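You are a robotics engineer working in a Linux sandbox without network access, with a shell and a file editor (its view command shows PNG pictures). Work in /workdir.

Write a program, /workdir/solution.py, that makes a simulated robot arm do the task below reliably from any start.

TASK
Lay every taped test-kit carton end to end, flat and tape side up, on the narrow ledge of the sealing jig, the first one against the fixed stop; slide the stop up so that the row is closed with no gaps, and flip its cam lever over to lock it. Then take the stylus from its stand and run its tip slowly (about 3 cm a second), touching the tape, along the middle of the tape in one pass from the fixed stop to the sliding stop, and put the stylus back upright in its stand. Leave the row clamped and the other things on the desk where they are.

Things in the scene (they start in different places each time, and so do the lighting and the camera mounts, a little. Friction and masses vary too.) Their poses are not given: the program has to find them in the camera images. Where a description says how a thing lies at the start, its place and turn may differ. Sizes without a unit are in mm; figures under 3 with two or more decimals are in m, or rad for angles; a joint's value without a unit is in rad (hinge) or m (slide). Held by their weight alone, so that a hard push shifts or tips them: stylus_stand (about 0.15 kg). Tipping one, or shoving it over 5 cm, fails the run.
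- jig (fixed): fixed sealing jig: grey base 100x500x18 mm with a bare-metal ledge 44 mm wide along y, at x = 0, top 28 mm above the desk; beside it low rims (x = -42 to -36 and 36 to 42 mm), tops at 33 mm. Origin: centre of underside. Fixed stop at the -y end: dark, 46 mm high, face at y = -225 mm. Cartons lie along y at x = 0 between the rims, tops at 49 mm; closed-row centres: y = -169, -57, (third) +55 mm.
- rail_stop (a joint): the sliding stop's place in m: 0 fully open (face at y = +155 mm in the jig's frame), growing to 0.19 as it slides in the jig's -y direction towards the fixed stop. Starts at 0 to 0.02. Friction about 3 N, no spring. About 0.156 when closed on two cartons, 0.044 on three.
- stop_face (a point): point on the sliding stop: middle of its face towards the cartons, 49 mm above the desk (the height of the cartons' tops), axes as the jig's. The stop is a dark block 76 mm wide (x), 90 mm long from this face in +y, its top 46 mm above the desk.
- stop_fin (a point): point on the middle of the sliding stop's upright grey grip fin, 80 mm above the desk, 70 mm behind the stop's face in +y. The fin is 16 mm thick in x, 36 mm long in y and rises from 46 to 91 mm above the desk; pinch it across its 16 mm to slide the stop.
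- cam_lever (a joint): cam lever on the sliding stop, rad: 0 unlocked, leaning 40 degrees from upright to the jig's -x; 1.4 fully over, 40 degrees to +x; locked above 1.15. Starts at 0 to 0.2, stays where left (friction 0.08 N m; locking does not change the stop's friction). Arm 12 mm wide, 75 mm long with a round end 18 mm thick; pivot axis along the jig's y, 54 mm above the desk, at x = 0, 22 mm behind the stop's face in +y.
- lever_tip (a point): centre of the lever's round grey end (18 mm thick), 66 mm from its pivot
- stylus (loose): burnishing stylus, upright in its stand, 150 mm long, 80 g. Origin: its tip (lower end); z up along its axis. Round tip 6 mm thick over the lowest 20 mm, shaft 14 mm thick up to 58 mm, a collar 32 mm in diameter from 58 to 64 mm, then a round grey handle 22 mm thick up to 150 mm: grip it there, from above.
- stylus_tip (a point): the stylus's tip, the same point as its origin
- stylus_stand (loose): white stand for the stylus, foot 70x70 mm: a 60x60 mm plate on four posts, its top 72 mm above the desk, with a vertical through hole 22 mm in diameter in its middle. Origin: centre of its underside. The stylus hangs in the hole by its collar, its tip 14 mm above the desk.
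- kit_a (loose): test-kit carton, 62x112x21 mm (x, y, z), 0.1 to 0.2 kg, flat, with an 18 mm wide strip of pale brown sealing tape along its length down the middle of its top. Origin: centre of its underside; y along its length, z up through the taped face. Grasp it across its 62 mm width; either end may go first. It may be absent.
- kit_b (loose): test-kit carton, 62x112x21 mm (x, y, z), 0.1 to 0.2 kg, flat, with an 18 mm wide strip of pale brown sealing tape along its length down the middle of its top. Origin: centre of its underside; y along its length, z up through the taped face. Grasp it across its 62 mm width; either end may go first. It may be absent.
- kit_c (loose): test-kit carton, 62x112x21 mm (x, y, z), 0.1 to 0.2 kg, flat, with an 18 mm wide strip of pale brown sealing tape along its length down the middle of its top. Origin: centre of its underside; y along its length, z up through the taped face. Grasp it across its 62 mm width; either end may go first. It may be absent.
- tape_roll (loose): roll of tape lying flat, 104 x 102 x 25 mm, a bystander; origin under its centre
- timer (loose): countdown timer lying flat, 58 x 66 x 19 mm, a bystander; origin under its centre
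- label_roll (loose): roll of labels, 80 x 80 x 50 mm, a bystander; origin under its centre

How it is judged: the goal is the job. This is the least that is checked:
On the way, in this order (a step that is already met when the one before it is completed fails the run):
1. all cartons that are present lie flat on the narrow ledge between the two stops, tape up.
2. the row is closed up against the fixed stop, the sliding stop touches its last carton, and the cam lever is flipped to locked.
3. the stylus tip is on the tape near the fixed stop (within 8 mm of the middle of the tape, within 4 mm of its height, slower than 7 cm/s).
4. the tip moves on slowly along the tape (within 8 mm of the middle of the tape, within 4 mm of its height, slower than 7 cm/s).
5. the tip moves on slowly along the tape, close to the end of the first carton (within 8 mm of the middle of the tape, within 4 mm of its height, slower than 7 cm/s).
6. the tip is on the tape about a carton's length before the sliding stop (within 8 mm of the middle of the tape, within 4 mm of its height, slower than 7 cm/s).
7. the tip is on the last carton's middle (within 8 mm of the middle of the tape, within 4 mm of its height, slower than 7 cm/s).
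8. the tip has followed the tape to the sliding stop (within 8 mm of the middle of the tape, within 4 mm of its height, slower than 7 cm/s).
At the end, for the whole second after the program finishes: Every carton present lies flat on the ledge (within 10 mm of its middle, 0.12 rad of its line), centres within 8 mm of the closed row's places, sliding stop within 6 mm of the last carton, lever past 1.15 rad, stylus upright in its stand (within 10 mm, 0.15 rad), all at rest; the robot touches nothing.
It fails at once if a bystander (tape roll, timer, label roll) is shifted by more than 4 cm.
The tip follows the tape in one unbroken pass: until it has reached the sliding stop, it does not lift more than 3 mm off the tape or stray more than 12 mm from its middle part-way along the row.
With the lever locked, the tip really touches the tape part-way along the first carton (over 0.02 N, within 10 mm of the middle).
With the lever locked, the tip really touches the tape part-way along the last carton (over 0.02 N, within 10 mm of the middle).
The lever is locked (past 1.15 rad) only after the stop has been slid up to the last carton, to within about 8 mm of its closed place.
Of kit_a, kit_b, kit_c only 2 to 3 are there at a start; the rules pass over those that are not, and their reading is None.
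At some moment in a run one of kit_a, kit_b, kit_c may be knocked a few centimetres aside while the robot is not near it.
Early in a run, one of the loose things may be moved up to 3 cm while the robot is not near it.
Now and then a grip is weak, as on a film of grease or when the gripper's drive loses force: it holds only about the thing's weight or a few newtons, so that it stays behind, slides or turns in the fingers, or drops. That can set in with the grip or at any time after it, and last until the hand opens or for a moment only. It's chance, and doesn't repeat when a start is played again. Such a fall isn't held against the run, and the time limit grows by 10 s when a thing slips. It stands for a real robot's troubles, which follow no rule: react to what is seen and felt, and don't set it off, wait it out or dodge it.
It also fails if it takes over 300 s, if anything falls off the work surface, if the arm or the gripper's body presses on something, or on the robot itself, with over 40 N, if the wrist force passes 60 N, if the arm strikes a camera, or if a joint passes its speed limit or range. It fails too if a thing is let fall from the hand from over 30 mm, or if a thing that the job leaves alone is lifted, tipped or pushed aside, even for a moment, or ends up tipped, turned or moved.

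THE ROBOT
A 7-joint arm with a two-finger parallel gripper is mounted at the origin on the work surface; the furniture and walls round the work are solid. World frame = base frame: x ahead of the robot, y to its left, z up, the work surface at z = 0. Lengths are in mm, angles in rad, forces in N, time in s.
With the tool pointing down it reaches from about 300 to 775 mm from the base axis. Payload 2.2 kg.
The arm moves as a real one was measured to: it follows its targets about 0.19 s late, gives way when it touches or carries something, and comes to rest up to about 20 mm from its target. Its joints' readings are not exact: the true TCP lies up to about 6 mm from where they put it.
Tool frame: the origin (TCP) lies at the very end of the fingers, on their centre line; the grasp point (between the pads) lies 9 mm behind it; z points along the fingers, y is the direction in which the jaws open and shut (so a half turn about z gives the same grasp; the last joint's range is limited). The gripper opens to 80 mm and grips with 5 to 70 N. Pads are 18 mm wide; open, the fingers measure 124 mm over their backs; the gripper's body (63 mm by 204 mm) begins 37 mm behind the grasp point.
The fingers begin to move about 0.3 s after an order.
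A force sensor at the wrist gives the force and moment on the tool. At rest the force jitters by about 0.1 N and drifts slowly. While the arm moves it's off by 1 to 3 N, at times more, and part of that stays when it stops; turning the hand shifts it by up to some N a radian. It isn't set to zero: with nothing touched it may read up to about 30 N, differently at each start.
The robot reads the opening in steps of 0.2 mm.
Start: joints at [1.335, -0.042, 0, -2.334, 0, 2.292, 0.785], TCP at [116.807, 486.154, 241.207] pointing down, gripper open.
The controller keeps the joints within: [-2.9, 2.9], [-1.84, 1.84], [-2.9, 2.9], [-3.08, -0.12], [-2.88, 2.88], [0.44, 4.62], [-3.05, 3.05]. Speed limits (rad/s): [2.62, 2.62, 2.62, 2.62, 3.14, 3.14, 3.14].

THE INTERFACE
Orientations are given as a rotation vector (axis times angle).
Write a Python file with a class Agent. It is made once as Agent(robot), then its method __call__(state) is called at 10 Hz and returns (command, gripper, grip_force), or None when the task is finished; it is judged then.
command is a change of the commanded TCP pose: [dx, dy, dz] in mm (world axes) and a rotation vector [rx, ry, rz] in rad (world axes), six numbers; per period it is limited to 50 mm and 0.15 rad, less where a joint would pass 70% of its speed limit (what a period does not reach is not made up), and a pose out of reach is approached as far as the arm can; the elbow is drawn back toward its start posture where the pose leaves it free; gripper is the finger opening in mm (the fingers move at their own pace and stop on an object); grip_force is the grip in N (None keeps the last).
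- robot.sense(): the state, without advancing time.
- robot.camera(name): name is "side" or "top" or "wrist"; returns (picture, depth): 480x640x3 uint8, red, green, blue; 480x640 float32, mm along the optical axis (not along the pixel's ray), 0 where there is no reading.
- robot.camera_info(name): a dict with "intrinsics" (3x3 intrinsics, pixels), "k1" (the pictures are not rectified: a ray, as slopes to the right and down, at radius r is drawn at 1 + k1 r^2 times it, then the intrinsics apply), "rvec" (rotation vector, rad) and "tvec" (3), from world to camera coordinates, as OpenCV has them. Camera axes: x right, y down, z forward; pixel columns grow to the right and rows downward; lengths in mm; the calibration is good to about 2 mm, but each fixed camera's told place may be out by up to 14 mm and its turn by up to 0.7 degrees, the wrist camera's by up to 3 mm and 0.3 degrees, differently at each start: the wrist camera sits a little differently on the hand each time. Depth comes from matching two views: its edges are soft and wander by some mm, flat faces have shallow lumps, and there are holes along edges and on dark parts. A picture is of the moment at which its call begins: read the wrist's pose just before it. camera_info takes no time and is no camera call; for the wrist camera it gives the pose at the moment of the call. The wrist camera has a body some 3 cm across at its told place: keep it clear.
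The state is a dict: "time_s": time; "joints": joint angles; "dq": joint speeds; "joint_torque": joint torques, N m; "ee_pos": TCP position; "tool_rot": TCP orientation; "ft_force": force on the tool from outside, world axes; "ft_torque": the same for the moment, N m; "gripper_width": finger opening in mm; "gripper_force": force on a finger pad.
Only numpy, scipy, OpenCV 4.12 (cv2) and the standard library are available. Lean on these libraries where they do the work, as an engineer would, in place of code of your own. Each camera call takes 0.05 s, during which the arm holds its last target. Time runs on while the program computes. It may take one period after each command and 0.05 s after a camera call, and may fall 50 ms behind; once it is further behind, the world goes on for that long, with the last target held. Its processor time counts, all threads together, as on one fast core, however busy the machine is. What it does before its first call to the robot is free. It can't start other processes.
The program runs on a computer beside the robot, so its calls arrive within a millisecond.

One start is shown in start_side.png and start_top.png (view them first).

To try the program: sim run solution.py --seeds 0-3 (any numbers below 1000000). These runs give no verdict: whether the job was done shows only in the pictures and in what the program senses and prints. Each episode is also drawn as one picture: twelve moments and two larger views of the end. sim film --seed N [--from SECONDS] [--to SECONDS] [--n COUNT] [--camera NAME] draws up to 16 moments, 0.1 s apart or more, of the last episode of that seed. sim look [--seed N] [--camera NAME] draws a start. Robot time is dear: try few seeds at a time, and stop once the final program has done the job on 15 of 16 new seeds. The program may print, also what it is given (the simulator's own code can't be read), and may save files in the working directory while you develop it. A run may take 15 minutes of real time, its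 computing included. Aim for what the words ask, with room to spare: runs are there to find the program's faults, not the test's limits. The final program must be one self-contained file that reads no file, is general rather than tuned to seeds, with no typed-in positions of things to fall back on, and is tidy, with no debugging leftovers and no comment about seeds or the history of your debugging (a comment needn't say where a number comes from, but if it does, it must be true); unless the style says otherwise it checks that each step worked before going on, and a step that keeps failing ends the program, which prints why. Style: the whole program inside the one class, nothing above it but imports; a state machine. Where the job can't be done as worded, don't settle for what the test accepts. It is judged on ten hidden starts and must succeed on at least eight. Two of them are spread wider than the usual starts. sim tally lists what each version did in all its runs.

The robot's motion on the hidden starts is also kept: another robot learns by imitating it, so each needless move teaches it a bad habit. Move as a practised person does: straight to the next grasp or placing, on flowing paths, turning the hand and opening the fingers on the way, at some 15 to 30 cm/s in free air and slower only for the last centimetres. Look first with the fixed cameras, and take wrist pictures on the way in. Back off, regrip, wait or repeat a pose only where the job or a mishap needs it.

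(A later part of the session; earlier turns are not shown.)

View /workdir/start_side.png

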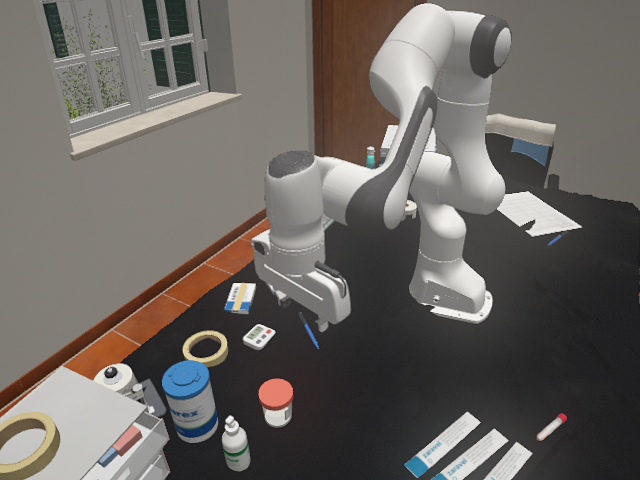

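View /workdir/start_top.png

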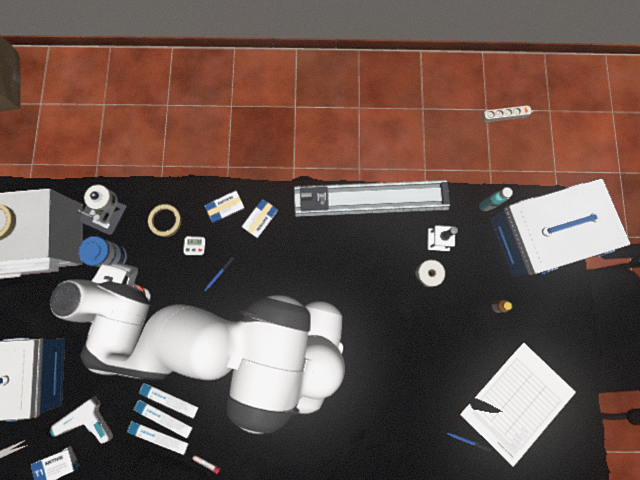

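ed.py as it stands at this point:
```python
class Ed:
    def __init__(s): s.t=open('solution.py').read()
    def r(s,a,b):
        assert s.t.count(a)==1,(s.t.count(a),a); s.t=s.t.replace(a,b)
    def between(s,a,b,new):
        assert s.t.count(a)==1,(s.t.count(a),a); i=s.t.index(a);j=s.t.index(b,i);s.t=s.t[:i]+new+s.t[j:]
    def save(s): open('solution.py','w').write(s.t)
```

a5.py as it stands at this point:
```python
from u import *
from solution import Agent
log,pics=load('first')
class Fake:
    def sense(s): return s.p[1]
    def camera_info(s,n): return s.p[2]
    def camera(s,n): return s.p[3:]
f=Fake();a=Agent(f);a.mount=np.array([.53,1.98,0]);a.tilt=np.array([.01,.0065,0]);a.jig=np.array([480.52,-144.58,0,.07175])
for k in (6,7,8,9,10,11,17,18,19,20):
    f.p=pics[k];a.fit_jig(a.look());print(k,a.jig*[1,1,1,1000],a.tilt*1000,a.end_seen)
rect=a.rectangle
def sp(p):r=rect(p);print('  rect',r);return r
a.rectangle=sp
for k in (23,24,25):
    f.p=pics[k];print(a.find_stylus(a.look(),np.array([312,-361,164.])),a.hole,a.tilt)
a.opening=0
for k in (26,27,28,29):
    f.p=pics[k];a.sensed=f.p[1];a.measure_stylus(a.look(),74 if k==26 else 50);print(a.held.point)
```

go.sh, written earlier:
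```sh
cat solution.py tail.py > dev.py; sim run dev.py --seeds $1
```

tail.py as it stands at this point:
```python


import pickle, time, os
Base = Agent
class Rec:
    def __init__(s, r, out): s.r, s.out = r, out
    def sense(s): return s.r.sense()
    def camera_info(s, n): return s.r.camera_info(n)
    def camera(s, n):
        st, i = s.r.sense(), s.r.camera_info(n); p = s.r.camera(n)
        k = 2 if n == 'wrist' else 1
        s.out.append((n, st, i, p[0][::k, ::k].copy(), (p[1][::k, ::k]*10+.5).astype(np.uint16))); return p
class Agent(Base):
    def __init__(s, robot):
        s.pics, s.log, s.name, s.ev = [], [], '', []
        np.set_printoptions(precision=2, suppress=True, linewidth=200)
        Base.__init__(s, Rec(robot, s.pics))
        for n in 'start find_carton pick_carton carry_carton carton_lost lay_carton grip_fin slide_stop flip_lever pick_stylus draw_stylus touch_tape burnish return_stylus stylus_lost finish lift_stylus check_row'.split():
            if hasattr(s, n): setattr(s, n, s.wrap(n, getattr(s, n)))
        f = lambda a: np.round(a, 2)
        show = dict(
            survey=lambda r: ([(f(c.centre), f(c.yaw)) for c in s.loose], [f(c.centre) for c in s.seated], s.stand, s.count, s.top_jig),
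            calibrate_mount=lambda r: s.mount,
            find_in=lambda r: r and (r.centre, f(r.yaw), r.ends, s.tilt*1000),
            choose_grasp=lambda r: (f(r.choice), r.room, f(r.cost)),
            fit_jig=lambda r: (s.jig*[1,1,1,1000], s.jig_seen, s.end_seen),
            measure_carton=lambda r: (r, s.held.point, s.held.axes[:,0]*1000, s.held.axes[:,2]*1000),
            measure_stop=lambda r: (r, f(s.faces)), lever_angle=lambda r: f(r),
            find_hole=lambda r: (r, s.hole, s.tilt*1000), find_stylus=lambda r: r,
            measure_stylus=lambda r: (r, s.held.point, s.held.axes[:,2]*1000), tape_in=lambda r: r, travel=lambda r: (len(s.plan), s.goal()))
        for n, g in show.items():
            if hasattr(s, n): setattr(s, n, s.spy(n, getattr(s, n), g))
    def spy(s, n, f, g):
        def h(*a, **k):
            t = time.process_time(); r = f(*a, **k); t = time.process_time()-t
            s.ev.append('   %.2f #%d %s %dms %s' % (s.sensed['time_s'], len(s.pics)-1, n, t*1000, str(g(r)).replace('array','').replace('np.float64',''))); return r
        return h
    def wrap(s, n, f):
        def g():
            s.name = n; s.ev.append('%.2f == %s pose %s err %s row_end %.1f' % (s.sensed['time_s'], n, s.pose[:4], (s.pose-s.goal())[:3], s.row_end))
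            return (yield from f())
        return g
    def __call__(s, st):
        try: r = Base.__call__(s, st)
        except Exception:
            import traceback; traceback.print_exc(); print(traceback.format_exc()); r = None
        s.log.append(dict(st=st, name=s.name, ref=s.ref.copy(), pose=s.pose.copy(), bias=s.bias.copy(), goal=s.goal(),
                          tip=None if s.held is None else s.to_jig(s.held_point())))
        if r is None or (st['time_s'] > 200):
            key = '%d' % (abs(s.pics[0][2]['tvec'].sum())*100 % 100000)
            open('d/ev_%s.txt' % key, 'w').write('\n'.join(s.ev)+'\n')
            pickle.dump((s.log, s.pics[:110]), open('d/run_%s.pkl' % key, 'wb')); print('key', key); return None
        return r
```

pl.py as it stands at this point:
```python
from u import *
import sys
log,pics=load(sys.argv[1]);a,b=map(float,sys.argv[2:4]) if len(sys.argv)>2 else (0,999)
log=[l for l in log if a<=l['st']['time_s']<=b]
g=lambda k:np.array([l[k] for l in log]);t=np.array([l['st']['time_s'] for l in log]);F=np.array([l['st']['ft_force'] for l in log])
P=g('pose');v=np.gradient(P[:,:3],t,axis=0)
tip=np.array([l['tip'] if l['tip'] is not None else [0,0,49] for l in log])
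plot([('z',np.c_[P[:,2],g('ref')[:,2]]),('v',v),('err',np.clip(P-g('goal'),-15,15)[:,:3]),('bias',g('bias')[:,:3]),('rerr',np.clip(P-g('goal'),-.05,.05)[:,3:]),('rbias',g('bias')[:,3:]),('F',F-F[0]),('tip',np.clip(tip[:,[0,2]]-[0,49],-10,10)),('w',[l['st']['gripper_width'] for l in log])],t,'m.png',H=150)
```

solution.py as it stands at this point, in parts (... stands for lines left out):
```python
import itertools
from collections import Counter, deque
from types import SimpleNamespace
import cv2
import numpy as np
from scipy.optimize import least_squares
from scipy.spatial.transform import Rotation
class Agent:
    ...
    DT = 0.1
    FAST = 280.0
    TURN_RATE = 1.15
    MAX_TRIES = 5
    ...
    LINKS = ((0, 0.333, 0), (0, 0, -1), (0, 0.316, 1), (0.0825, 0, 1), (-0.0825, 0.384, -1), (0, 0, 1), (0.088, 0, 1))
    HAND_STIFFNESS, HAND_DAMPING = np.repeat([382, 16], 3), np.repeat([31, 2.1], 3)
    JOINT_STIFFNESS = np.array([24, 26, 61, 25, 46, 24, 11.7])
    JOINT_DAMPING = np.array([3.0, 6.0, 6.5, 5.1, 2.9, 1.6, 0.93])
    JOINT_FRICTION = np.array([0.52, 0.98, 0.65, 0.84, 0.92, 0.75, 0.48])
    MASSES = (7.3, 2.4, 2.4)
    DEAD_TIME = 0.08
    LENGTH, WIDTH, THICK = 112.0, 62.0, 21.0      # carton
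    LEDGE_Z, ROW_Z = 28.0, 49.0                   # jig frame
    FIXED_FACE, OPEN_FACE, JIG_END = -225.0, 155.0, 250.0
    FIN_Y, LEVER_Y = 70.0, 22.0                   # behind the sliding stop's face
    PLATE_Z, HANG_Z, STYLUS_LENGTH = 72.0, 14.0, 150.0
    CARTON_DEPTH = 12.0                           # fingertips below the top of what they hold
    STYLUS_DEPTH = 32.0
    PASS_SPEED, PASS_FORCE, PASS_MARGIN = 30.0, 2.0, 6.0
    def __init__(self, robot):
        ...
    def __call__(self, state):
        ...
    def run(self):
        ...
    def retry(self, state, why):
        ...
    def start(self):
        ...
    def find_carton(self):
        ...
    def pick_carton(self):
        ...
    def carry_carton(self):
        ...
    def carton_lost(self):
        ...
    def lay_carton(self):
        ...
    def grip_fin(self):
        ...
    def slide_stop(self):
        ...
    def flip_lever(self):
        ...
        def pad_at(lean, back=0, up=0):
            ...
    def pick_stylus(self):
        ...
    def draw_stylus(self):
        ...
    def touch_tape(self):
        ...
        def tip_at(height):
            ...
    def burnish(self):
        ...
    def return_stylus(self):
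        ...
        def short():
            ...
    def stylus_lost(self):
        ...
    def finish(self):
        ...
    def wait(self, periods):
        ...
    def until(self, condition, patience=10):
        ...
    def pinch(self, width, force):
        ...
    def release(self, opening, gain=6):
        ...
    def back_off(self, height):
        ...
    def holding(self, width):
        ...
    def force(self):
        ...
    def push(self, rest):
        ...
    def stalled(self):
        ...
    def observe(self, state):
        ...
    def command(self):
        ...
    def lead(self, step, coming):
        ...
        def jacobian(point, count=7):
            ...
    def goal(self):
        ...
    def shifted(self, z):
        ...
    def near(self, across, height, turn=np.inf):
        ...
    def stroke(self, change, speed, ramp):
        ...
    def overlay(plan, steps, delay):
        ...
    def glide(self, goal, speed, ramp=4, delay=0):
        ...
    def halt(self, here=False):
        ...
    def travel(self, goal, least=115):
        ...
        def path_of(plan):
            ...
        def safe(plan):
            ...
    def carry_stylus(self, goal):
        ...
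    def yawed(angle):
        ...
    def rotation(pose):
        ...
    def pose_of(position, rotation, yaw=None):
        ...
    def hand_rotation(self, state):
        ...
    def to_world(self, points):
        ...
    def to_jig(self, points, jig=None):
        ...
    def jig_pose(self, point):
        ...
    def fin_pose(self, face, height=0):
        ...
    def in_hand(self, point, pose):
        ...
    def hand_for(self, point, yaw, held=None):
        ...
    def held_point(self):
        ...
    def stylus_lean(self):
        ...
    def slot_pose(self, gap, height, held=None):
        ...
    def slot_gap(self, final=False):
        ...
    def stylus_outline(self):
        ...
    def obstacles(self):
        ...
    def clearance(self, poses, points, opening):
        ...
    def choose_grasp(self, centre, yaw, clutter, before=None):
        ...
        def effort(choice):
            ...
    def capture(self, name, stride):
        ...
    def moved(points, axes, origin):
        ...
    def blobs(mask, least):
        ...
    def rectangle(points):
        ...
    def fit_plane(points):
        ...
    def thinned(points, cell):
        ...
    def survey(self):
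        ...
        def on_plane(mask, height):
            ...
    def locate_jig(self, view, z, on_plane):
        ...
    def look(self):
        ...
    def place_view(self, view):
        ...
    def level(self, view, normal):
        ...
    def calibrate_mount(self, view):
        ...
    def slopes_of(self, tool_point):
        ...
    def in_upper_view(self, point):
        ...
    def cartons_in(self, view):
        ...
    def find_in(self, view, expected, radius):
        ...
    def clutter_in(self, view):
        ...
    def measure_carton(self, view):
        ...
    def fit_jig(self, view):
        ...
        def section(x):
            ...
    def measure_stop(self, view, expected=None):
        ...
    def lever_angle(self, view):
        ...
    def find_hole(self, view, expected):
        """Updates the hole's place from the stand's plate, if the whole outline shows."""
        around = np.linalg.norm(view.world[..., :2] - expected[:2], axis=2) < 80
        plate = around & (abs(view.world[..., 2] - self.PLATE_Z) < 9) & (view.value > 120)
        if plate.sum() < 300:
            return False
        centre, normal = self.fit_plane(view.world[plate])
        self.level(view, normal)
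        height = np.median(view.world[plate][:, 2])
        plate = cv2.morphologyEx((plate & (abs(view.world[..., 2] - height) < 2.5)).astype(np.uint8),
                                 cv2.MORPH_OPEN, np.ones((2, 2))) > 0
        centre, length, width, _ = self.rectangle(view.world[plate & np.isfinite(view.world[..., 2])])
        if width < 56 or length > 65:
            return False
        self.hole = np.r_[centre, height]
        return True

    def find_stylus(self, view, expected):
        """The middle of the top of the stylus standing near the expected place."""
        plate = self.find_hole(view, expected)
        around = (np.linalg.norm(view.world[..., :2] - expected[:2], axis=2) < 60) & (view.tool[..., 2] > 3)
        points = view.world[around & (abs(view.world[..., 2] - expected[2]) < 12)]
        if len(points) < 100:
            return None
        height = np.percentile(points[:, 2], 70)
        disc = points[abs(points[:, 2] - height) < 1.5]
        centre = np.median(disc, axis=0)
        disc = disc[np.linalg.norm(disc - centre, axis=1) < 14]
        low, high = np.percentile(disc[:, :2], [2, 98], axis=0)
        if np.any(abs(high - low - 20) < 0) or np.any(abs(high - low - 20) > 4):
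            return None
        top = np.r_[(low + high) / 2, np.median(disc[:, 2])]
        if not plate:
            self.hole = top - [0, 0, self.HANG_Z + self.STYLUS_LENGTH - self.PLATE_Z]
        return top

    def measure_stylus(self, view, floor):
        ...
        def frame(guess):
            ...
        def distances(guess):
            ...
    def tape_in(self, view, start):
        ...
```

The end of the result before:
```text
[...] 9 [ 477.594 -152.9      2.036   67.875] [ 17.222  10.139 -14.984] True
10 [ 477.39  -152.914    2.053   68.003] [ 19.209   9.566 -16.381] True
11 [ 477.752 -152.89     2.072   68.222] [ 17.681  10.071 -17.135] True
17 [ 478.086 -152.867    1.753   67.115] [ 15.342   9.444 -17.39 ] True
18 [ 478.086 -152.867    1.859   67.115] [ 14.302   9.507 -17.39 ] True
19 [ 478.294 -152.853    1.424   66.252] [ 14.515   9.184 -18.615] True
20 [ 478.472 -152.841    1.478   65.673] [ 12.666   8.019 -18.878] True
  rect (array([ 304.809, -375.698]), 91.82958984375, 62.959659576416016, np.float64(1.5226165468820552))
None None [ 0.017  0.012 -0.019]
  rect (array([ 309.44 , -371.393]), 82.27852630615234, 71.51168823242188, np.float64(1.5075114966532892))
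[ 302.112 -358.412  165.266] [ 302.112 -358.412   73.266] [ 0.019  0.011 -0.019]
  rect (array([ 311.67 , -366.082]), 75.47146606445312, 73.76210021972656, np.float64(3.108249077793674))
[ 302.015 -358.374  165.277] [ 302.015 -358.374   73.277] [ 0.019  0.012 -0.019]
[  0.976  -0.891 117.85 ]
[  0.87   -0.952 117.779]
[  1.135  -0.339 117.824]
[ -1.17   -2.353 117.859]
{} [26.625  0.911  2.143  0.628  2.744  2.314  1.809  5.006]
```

```bash
cd /workdir; python3 - <<'E'
from ed import *
e=Ed()
e.between("        if plate.sum() < 300:","        if width < 56",'''        plate = cv2.morphologyEx(plate.astype(np.uint8), cv2.MORPH_OPEN, np.ones((3, 3))) > 0
        if plate.sum() < 300:
            return False
        centre, normal = self.fit_plane(view.world[plate])
        flat = plate & (abs((view.world - centre) @ normal) < 1.5)
        parts = self.blobs(cv2.morphologyEx(flat.astype(np.uint8), cv2.MORPH_OPEN, np.ones((3, 3))), 100)
        if not parts:
            return False
        self.level(view, normal)
        points = view.world[np.any(parts, axis=0)]
        centre, length, width, _ = self.rectangle(points)
''')
e.r("width < 56 or length > 65","width < 55 or length > 64")
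e.r("np.r_[centre, height]\n        return True","np.r_[centre, np.median(points[:, 2])]\n        return True")
e.r("np.any(abs(high - low - 20) < 0) or ","")
e.save()
s=open('tail.py').read()
s=s.replace("bias=s.bias.copy(),","bias=s.bias.copy(), sent=s.sent.copy(), miss=s.miss.copy(),").replace("s.jig_seen, s.end_seen)","s.end_seen, s.tilt*1000)")
open('tail.py','w').write(s)
s=open('pl.py').read()
s=s.replace("('rerr',np.clip(P-g('goal'),-.05,.05)[:,3:]),('rbias',g('bias')[:,3:])","('miss',g('miss')[:,:3]),('rmiss',g('miss')[:,3:])")
open('pl.py','w').write(s)
E
python3 a5.py | tail -10; sh go.sh 2; k=$(ls -t d/ev_* | head -1); cat $k; k=${k#d/ev_}; k=${k%.txt}; python3 pl.py $k 0 30;  cp m.png m3.png; python3 pl.py $k 29 99
```

View /workdir/m3.png

View /workdir/m.png

```text
  rect (array([ 301.951, -359.224]), 60.204856872558594, 58.58001708984375, np.float64(1.505990565354745))
None [ 301.951 -359.224   73.512] [ 0.017  0.012 -0.019]
  rect (array([ 302.252, -359.273]), 59.72636795043945, 58.585086822509766, np.float64(1.5151803353282813))
[ 302.111 -358.418  165.268] [ 302.252 -359.273   73.475] [ 0.018  0.011 -0.019]
  rect (array([ 302.853, -358.401]), 59.04222869873047, 58.75818634033203, np.float64(1.513023441161426))
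[ 302.012 -358.372  165.277] [ 302.853 -358.401   73.521] [ 0.019  0.012 -0.019]
[  0.976  -0.891 117.85 ]
[  0.87   -0.952 117.779]
[  1.135  -0.339 117.824]
[ -1.17   -2.353 117.859]
seed 2: ran (61.0 s, 0.2 s of it while the program computed)
  peaks (forces smoothed over 0.04 s; joint_speed as a share of its limit): {'wrist_N': 14.26, 'joint_speed': 0.31}
  printed:
    Done: 3 cartons clamped and burnished.
    key 74996
seed 2 drawn, picture: /workdir/pics/film_5_2.png
1 run
0.00 == start pose [116.68 485.81 238.29   1.34] err [0. 0. 0.] row_end -225.0
   0.00 #0 survey 218ms ([(([-67.76, 346.77,  21.  ]), (3.02)), (([-65.55, 503.37,  21.  ]), (1.61)), (([-185.07,  562.71,   21.  ]), (1.47))], [], ([-130.49, -225.34]), 3, ([ 477.53, -189.2 ,    0.  ,   -0.07]))
   0.00 #1 calibrate_mount 4ms [ 1.86 -0.42 -1.  ]
0.00 == pick_carton pose [116.68 485.81 238.29   1.34] err [0. 0. 0.] row_end -225.0
   0.00 #1 choose_grasp 3ms (([ 2.95,  0.  ,  0.  , 78.  ]), ([39.91, 28.19]), (4.35))
   0.00 #1 choose_grasp 0ms (([ 1.54,  0.  ,  0.  , 78.  ]), ([100.  ,  28.19]), (0.11))
   0.00 #1 choose_grasp 0ms (([ 1.4,  0. ,  0. , 78. ]), ([100.  ,  28.19]), (0.32))
   0.00 #1 travel 3ms (15, ([331.12, 384.78,  54.  ,   1.4 ,   0.  ,  -0.  ]))
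   1.25 #2 find_in 4ms (([328.5 , 388.2 ,  22.17]), (1.41), 2, ([13.57,  9.92,  0.  ]))
   1.25 #2 choose_grasp 0ms (([ 1.41,  0.  ,  0.  , 78.  ]), ([100.  ,  28.19]), (0.27))
   1.40 #3 find_in 7ms (([327.66, 388.56,  22.19]), (1.42), 2, ([16.26, 11.86,  0.  ]))
   1.40 #3 choose_grasp 0ms (([ 1.42,  0.  ,  0.  , 78.  ]), ([100.  ,  28.19]), (0.26))
   2.85 #4 survey 82ms ([(([-67.42, 347.14,  21.  ]), (3.01)), (([-65.55, 503.37,  21.  ]), (1.61))], [], ([-130.91, -226.78]), 3, ([ 477.53, -189.2 ,    0.  ,   -0.07]))
2.85 == carry_carton pose [328.04 388.81   9.44   1.42] err [ 0.38  0.25 -0.75] row_end -225.0
   2.85 #4 travel 35ms (56, ([ 464.24, -342.42,   59.  ,    1.5 ,   -0.  ,   -0.  ]))
   3.35 #5 fit_jig 0ms (([ 474.91, -185.79,    0.  ,  -67.99]), False, ([16.26, 11.86,  0.  ]))
   3.35 #5 measure_carton 4ms (np.True_, ([  0.11,   0.02, -13.01]), ([999.99,   0.23,  -4.98]), ([  -4.98,   -1.66, -999.99]))
   5.80 #6 fit_jig 26ms (([ 474.41, -190.67,    0.52,  -67.09]), True, ([16.26, 11.86, -4.05]))
   5.80 #6 measure_carton 7ms (np.True_, ([  0.09,  -0.02, -13.01]), ([999.98,   0.12,  -5.5 ]), ([  -5.5 ,   -1.29, -999.98]))
   8.15 #7 fit_jig 16ms (([ 472.63, -190.55,    1.74,  -71.23]), True, ([ 14.98,  10.87, -13.37]))
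   8.15 #7 measure_carton 8ms (np.True_, ([  0.13,  -0.  , -12.96]), ([999.99,   1.32,  -5.27]), ([  -5.27,   -1.57, -999.98]))
   8.40 #8 fit_jig 19ms (([ 472.69, -190.56,    1.89,  -71.03]), True, ([ 14.2 ,  10.57, -14.3 ]))
   8.40 #8 measure_carton 4ms (np.True_, ([  0.07,  -0.06, -12.94]), ([999.99,   0.43,  -4.98]), ([  -4.98,   -1.96, -999.99]))
8.55 == lay_carton pose [ 460.89 -355.38   70.86    1.5 ] err [-0.11 -0.1  10.91] row_end -225.0
10.05 == find_carton pose [ 462.22 -360.12   37.95    1.5 ] err [1.65 1.15 1.5 ] row_end -113.0
   10.05 #9 survey 65ms ([(([-67.74, 346.87,  21.  ]), (3.01)), (([-65.55, 503.37,  21.  ]), (1.61))], [], ([-130.03, -226.25]), 3, ([ 477.53, -189.2 ,    0.  ,   -0.07]))
10.05 == pick_carton pose [ 462.22 -360.12   37.95    1.5 ] err [1.65 1.15 1.5 ] row_end -113.0
   10.05 #9 choose_grasp 0ms (([ 2.93,  0.  ,  0.  , 78.  ]), ([ 41.26, 100.  ]), (4.3))
   10.05 #9 choose_grasp 7ms (([  1.54, -20.  ,   0.  ,  78.  ]), ([  3.04, 100.  ]), (10.5))
   10.05 #9 travel 19ms (27, ([429.74, 160.24,  55.89,   2.93,   0.  ,   0.  ]))
   12.30 #10 find_in 4ms (([429.92, 164.2 ,  21.92]), (2.95), 2, ([  9.66,  10.72, -14.3 ]))
   12.30 #10 choose_grasp 3ms (([ 2.95,  0.  ,  0.  , 78.  ]), ([ 40.73, 100.  ]), (4.34))
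   12.55 #11 find_in 3ms (([429.98, 164.31,  21.94]), (2.95), 2, ([  7.61,  10.01, -14.3 ]))
   12.55 #11 choose_grasp 3ms (([ 2.95,  0.  ,  0.  , 78.  ]), ([ 40.81, 100.  ]), (4.34))
   14.20 #12 survey 81ms ([(([-65.55, 503.37,  21.  ]), (1.61))], [([   0.51, -168.1 ,   49.  ])], ([-130.32, -225.83]), 3, ([ 477.53, -189.2 ,    0.  ,   -0.07]))
14.20 == carry_carton pose [429.79 164.2    9.49   2.94] err [-0.19 -0.12 -0.45] row_end -113.0
   14.20 #12 travel 27ms (26, ([ 468.93, -243.43,   60.89,    1.5 ,    0.  ,   -0.  ]))
   14.65 #13 fit_jig 11ms (([ 472.69, -190.56,    1.89,  -71.03]), True, ([  7.61,  10.01, -14.3 ]))
   14.65 #13 measure_carton 8ms (np.True_, ([  0.48,  -0.03, -12.61]), ([999.96,  -3.03,  -8.16]), ([  -8.18,   -5.68, -999.95]))
   16.50 #14 fit_jig 19ms (([ 473.1 , -190.59,    1.4 ,  -71.72]), True, ([ 10.88,  10.68, -15.53]))
   16.50 #14 measure_carton 4ms (np.True_, ([  0.46,  -0.04, -12.56]), ([999.97,  -2.54,  -7.89]), ([  -7.9 ,   -4.9 , -999.96]))
   16.65 #15 fit_jig 19ms (([ 473.52, -190.62,    1.67,  -71.71]), True, ([ 11.79,  12.02, -16.8 ]))
   16.65 #15 measure_carton 7ms (np.True_, ([  0.49,  -0.05, -12.55]), ([999.97,  -2.43,  -6.88]), ([  -6.9 ,   -5.84, -999.96]))
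16.80 == lay_carton pose [ 468.77 -245.82   67.84    1.5 ] err [-0.89 -1.76  7.73] row_end -113.0
18.30 == find_carton pose [ 470.37 -248.83   37.89    1.5 ] err [1.14 1.21 1.27] row_end -1.0
   18.30 #16 survey 62ms ([(([-65.55, 503.37,  21.  ]), (1.61))], [], ([-129.5 , -225.93]), 3, ([ 477.53, -189.2 ,    0.  ,   -0.07]))
18.30 == pick_carton pose [ 470.37 -248.83   37.89    1.5 ] err [1.14 1.21 1.27] row_end -1.0
   18.30 #16 choose_grasp 7ms (([  1.53, -20.  ,   0.  ,  78.  ]), ([ 3.04, 17.  ]), (10.5))
   18.30 #16 travel 15ms (29, ([443.48, 296.17,  55.67,   1.53,  -0.  ,   0.  ]))
   20.65 #17 find_in 3ms (([442.66, 321.32,  21.99]), (1.54), 1, ([ 15.09,  11.82, -16.8 ]))
   20.65 #17 choose_grasp 15ms (([  1.54, -30.  ,   0.  ,  78.  ]), ([ 2.27, 27.  ]), (16.93))
   20.90 #18 find_in 4ms (([442.23, 320.73,  22.03]), (1.54), 2, ([ 13.85,  14.18, -16.8 ]))
   20.90 #18 choose_grasp 3ms (([  1.54, -30.  ,   0.  ,  78.  ]), ([ 3.63, 27.  ]), (10.53))
   22.45 #19 survey 64ms ([], [([   0.9 , -167.14,   49.  ]), ([  0.48, -55.14,  49.  ])], ([-129.4 , -225.45]), 3, ([ 477.53, -189.2 ,    0.  ,   -0.07]))
22.45 == carry_carton pose [441.38 290.63   9.17   1.54] err [ 0.22 -0.11 -0.86] row_end -1.0
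   22.45 #19 travel 19ms (26, ([ 475.59, -161.69,   60.67,    1.5 ,    0.  ,   -0.  ]))
   22.90 #20 fit_jig 0ms (([ 473.52, -190.62,    1.67,  -71.71]), True, ([ 13.85,  14.18, -16.8 ]))
   22.90 #20 measure_carton 7ms (np.True_, ([ 31.28,  -0.25, -13.24]), ([999.97,  -7.1 ,  -2.28]), ([   -2.28,     0.64, -1000.  ]))
   24.75 #21 fit_jig 0ms (([ 473.52, -190.62,    1.67,  -71.71]), True, ([ 13.85,  14.18, -16.8 ]))
   24.75 #21 measure_carton 8ms (np.True_, ([ 31.54,  -0.25, -13.27]), ([999.98,  -6.38,  -1.1 ]), ([   -1.09,     1.03, -1000.  ]))
   24.90 #22 fit_jig 19ms (([ 473.36, -190.61,    1.63,  -71.98]), True, ([ 12.24,  13.67, -15.19]))
   24.90 #22 measure_carton 7ms (np.True_, ([ 31.27,  -0.23, -13.27]), ([999.97,  -6.76,  -2.09]), ([   -2.08,     0.87, -1000.  ]))
25.05 == lay_carton pose [ 476.11 -163.58   66.23    1.49] err [ 0.73 -0.6   6.81] row_end -1.0
26.55 == grip_fin pose [ 476.03 -166.08   37.53    1.49] err [1.07 2.88 1.61] row_end 111.9
   26.55 #22 travel 11ms (17, ([489.04,  26.83, 104.63,   1.5 ,   0.  ,   0.  ]))
   27.65 #23 fit_jig 15ms (([ 473.36, -190.61,    1.09,  -71.98]), True, ([ 13.1 ,  12.3 , -15.19]))
   27.65 #23 measure_stop 4ms (True, ([138.63]))
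   28.00 #24 fit_jig 15ms (([ 473.42, -190.61,    1.14,  -71.75]), True, ([ 13.23,  12.55, -15.89]))
   28.00 #24 measure_stop 0ms (True, ([139.61]))
29.55 == slide_stop pose [489.04  22.27  73.86   1.5 ] err [ 0.38  0.81 -0.28] row_end 111.9
   30.75 #25 measure_stop 3ms (True, ([114.27]))
30.75 == flip_lever pose [487.2   -3.91  73.9    1.5 ] err [0. 0. 0.] row_end 111.9
   35.10 #26 lever_angle 2ms 1.37
35.10 == pick_stylus pose [555.44 -61.09 118.14   1.5 ] err [ 10.9   -1.99 -32.68] row_end 111.9
   35.10 #26 travel 15ms (25, ([ 328.19, -406.21,  187.14,    1.5 ,    0.  ,    0.  ]))
   37.15 #27 find_hole 4ms (True, ([ 326.44, -409.2 ,   72.97]), ([ 16.46,  12.19, -15.89]))
   37.15 #27 find_stylus 8ms None
   37.40 #28 find_hole 3ms (True, ([ 326.26, -409.49,   73.17]), ([ 16.82,  11.83, -15.89]))
   37.40 #28 find_stylus 8ms [ 326.34 -408.55  165.31]
   37.75 #29 find_hole 7ms (True, ([ 326.51, -409.98,   73.19]), ([ 13.85,  10.53, -15.89]))
   37.75 #29 find_stylus 11ms [ 326.06 -408.66  165.43]
39.40 == draw_stylus pose [ 326.01 -408.01  132.21    1.5 ] err [-0.05  0.65 -1.22] row_end 111.9
   40.50 #30 measure_stylus 14ms (True, ([ -2.31,   0.86, 116.49]), ([   5.02,   -6.35, -999.97]))
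40.50 == touch_tape pose [ 326.37 -409.12  196.72    1.5 ] err [  0.31  -0.46 -14.71] row_end 111.9
   41.45 #31 measure_stylus 8ms (True, ([ -2.03,   0.71, 116.79]), ([   2.75,   -5.26, -999.98]))
   41.45 #31 tape_in 3ms [-0.06 49.53]
   41.80 #32 measure_stylus 11ms (True, ([ -2.19,   1.26, 116.72]), ([   4.57,  -10.56, -999.93]))
   41.80 #32 tape_in 0ms [-0.36 49.69]
42.65 == burnish pose [ 457.63 -404.65  166.91    1.5 ] err [-0.04 -0.55  1.54] row_end 111.9
   43.35 #33 measure_stylus 11ms (True, ([ -3.28,   0.63, 116.69]), ([  12.66,   -5.54, -999.9 ]))
   43.35 #33 tape_in 0ms [-0.08 49.67]
   44.20 #34 measure_stylus 11ms (True, ([ -4.06,   0.88, 116.52]), ([  20.04,   -7.64, -999.77]))
   44.20 #34 tape_in 0ms [ 0.19 49.65]
   45.05 #35 measure_stylus 11ms (True, ([ -3.99,   1.33, 116.56]), ([  18.45,  -12.81, -999.75]))
   45.05 #35 tape_in 3ms [ 0.19 49.57]
   45.90 #36 measure_stylus 11ms (True, ([ -4.2 ,   1.56, 116.48]), ([  20.31,  -14.82, -999.68]))
   45.90 #36 tape_in 0ms [-0.46 49.47]
   46.75 #37 measure_stylus 12ms (True, ([ -3.6 ,   1.22, 116.84]), ([  13.96,  -10.37, -999.85]))
   46.75 #37 tape_in 0ms [-0.19 49.44]
   47.60 #38 measure_stylus 11ms (True, ([ -3.53,   0.91, 116.6 ]), ([  13.44,   -6.45, -999.89]))
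   47.60 #38 tape_in 0ms [ 0.29 49.42]
   48.45 #39 measure_stylus 11ms (True, ([ -3.91,   1.06, 116.54]), ([  18.52,   -9.16, -999.79]))
   48.45 #39 tape_in 0ms [ 0.25 49.46]
   49.30 #40 measure_stylus 11ms (True, ([ -3.73,   1.13, 116.68]), ([  16.36,   -9.18, -999.82]))
   49.30 #40 tape_in 0ms [ 0.07 49.44]
   50.15 #41 measure_stylus 7ms (True, ([ -3.73,   1.42, 116.64]), ([  15.16,  -12.99, -999.8 ]))
   50.15 #41 tape_in 3ms [-0.24 49.44]
   51.00 #42 measure_stylus 12ms (True, ([ -4.35,   1.1 , 116.57]), ([  21.59,   -9.85, -999.72]))
   51.00 #42 tape_in 0ms [ 0.   49.43]
   51.85 #43 measure_stylus 11ms (True, ([ -4.02,   1.03, 116.74]), ([  18.46,   -7.89, -999.8 ]))
   51.85 #43 tape_in 0ms [ 0.25 49.37]
   52.70 #44 measure_stylus 7ms (True, ([ -3.57,   1.01, 116.55]), ([  14.83,   -7.47, -999.86]))
   52.70 #44 tape_in 3ms [ 0.58 49.35]
   53.55 #45 measure_stylus 7ms (True, ([ -3.84,   0.71, 116.53]), ([  17.01,   -5.65, -999.84]))
   53.55 #45 tape_in 0ms [ 0.58 49.56]
   54.40 #46 measure_stylus 11ms (True, ([ -3.93,   1.75, 116.68]), ([  18.06,  -16.83, -999.7 ]))
   54.40 #46 tape_in 0ms None
54.40 == return_stylus pose [482.76 -78.65 166.49   1.5 ] err [0. 0. 0.] row_end 111.9
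   56.35 #47 measure_stylus 11ms (True, ([ -2.53,   0.75, 116.45]), ([   8.13,   -6.42, -999.95]))
   56.35 #47 find_hole 8ms (False, ([ 326.51, -409.98,   73.19]), ([ 17.11,  13.05, -15.89]))
   56.80 #48 measure_stylus 8ms (True, ([ -2.16,   0.8 , 116.64]), ([   4.45,   -4.74, -999.98]))
   56.80 #48 find_hole 8ms (True, ([ 326.16, -409.51,   73.18]), ([ 15.93,  12.76, -15.89]))
58.75 == finish pose [ 325.38 -408.4   132.02    1.5 ] err [ 0.15 -0.25 -0.39] row_end 111.9
   59.45 #49 find_hole 8ms (True, ([ 326.67, -408.76,   73.13]), ([ 17.12,  12.2 , -15.89]))
   59.45 #49 find_stylus 12ms [ 324.7  -409.13  165.2 ]
```

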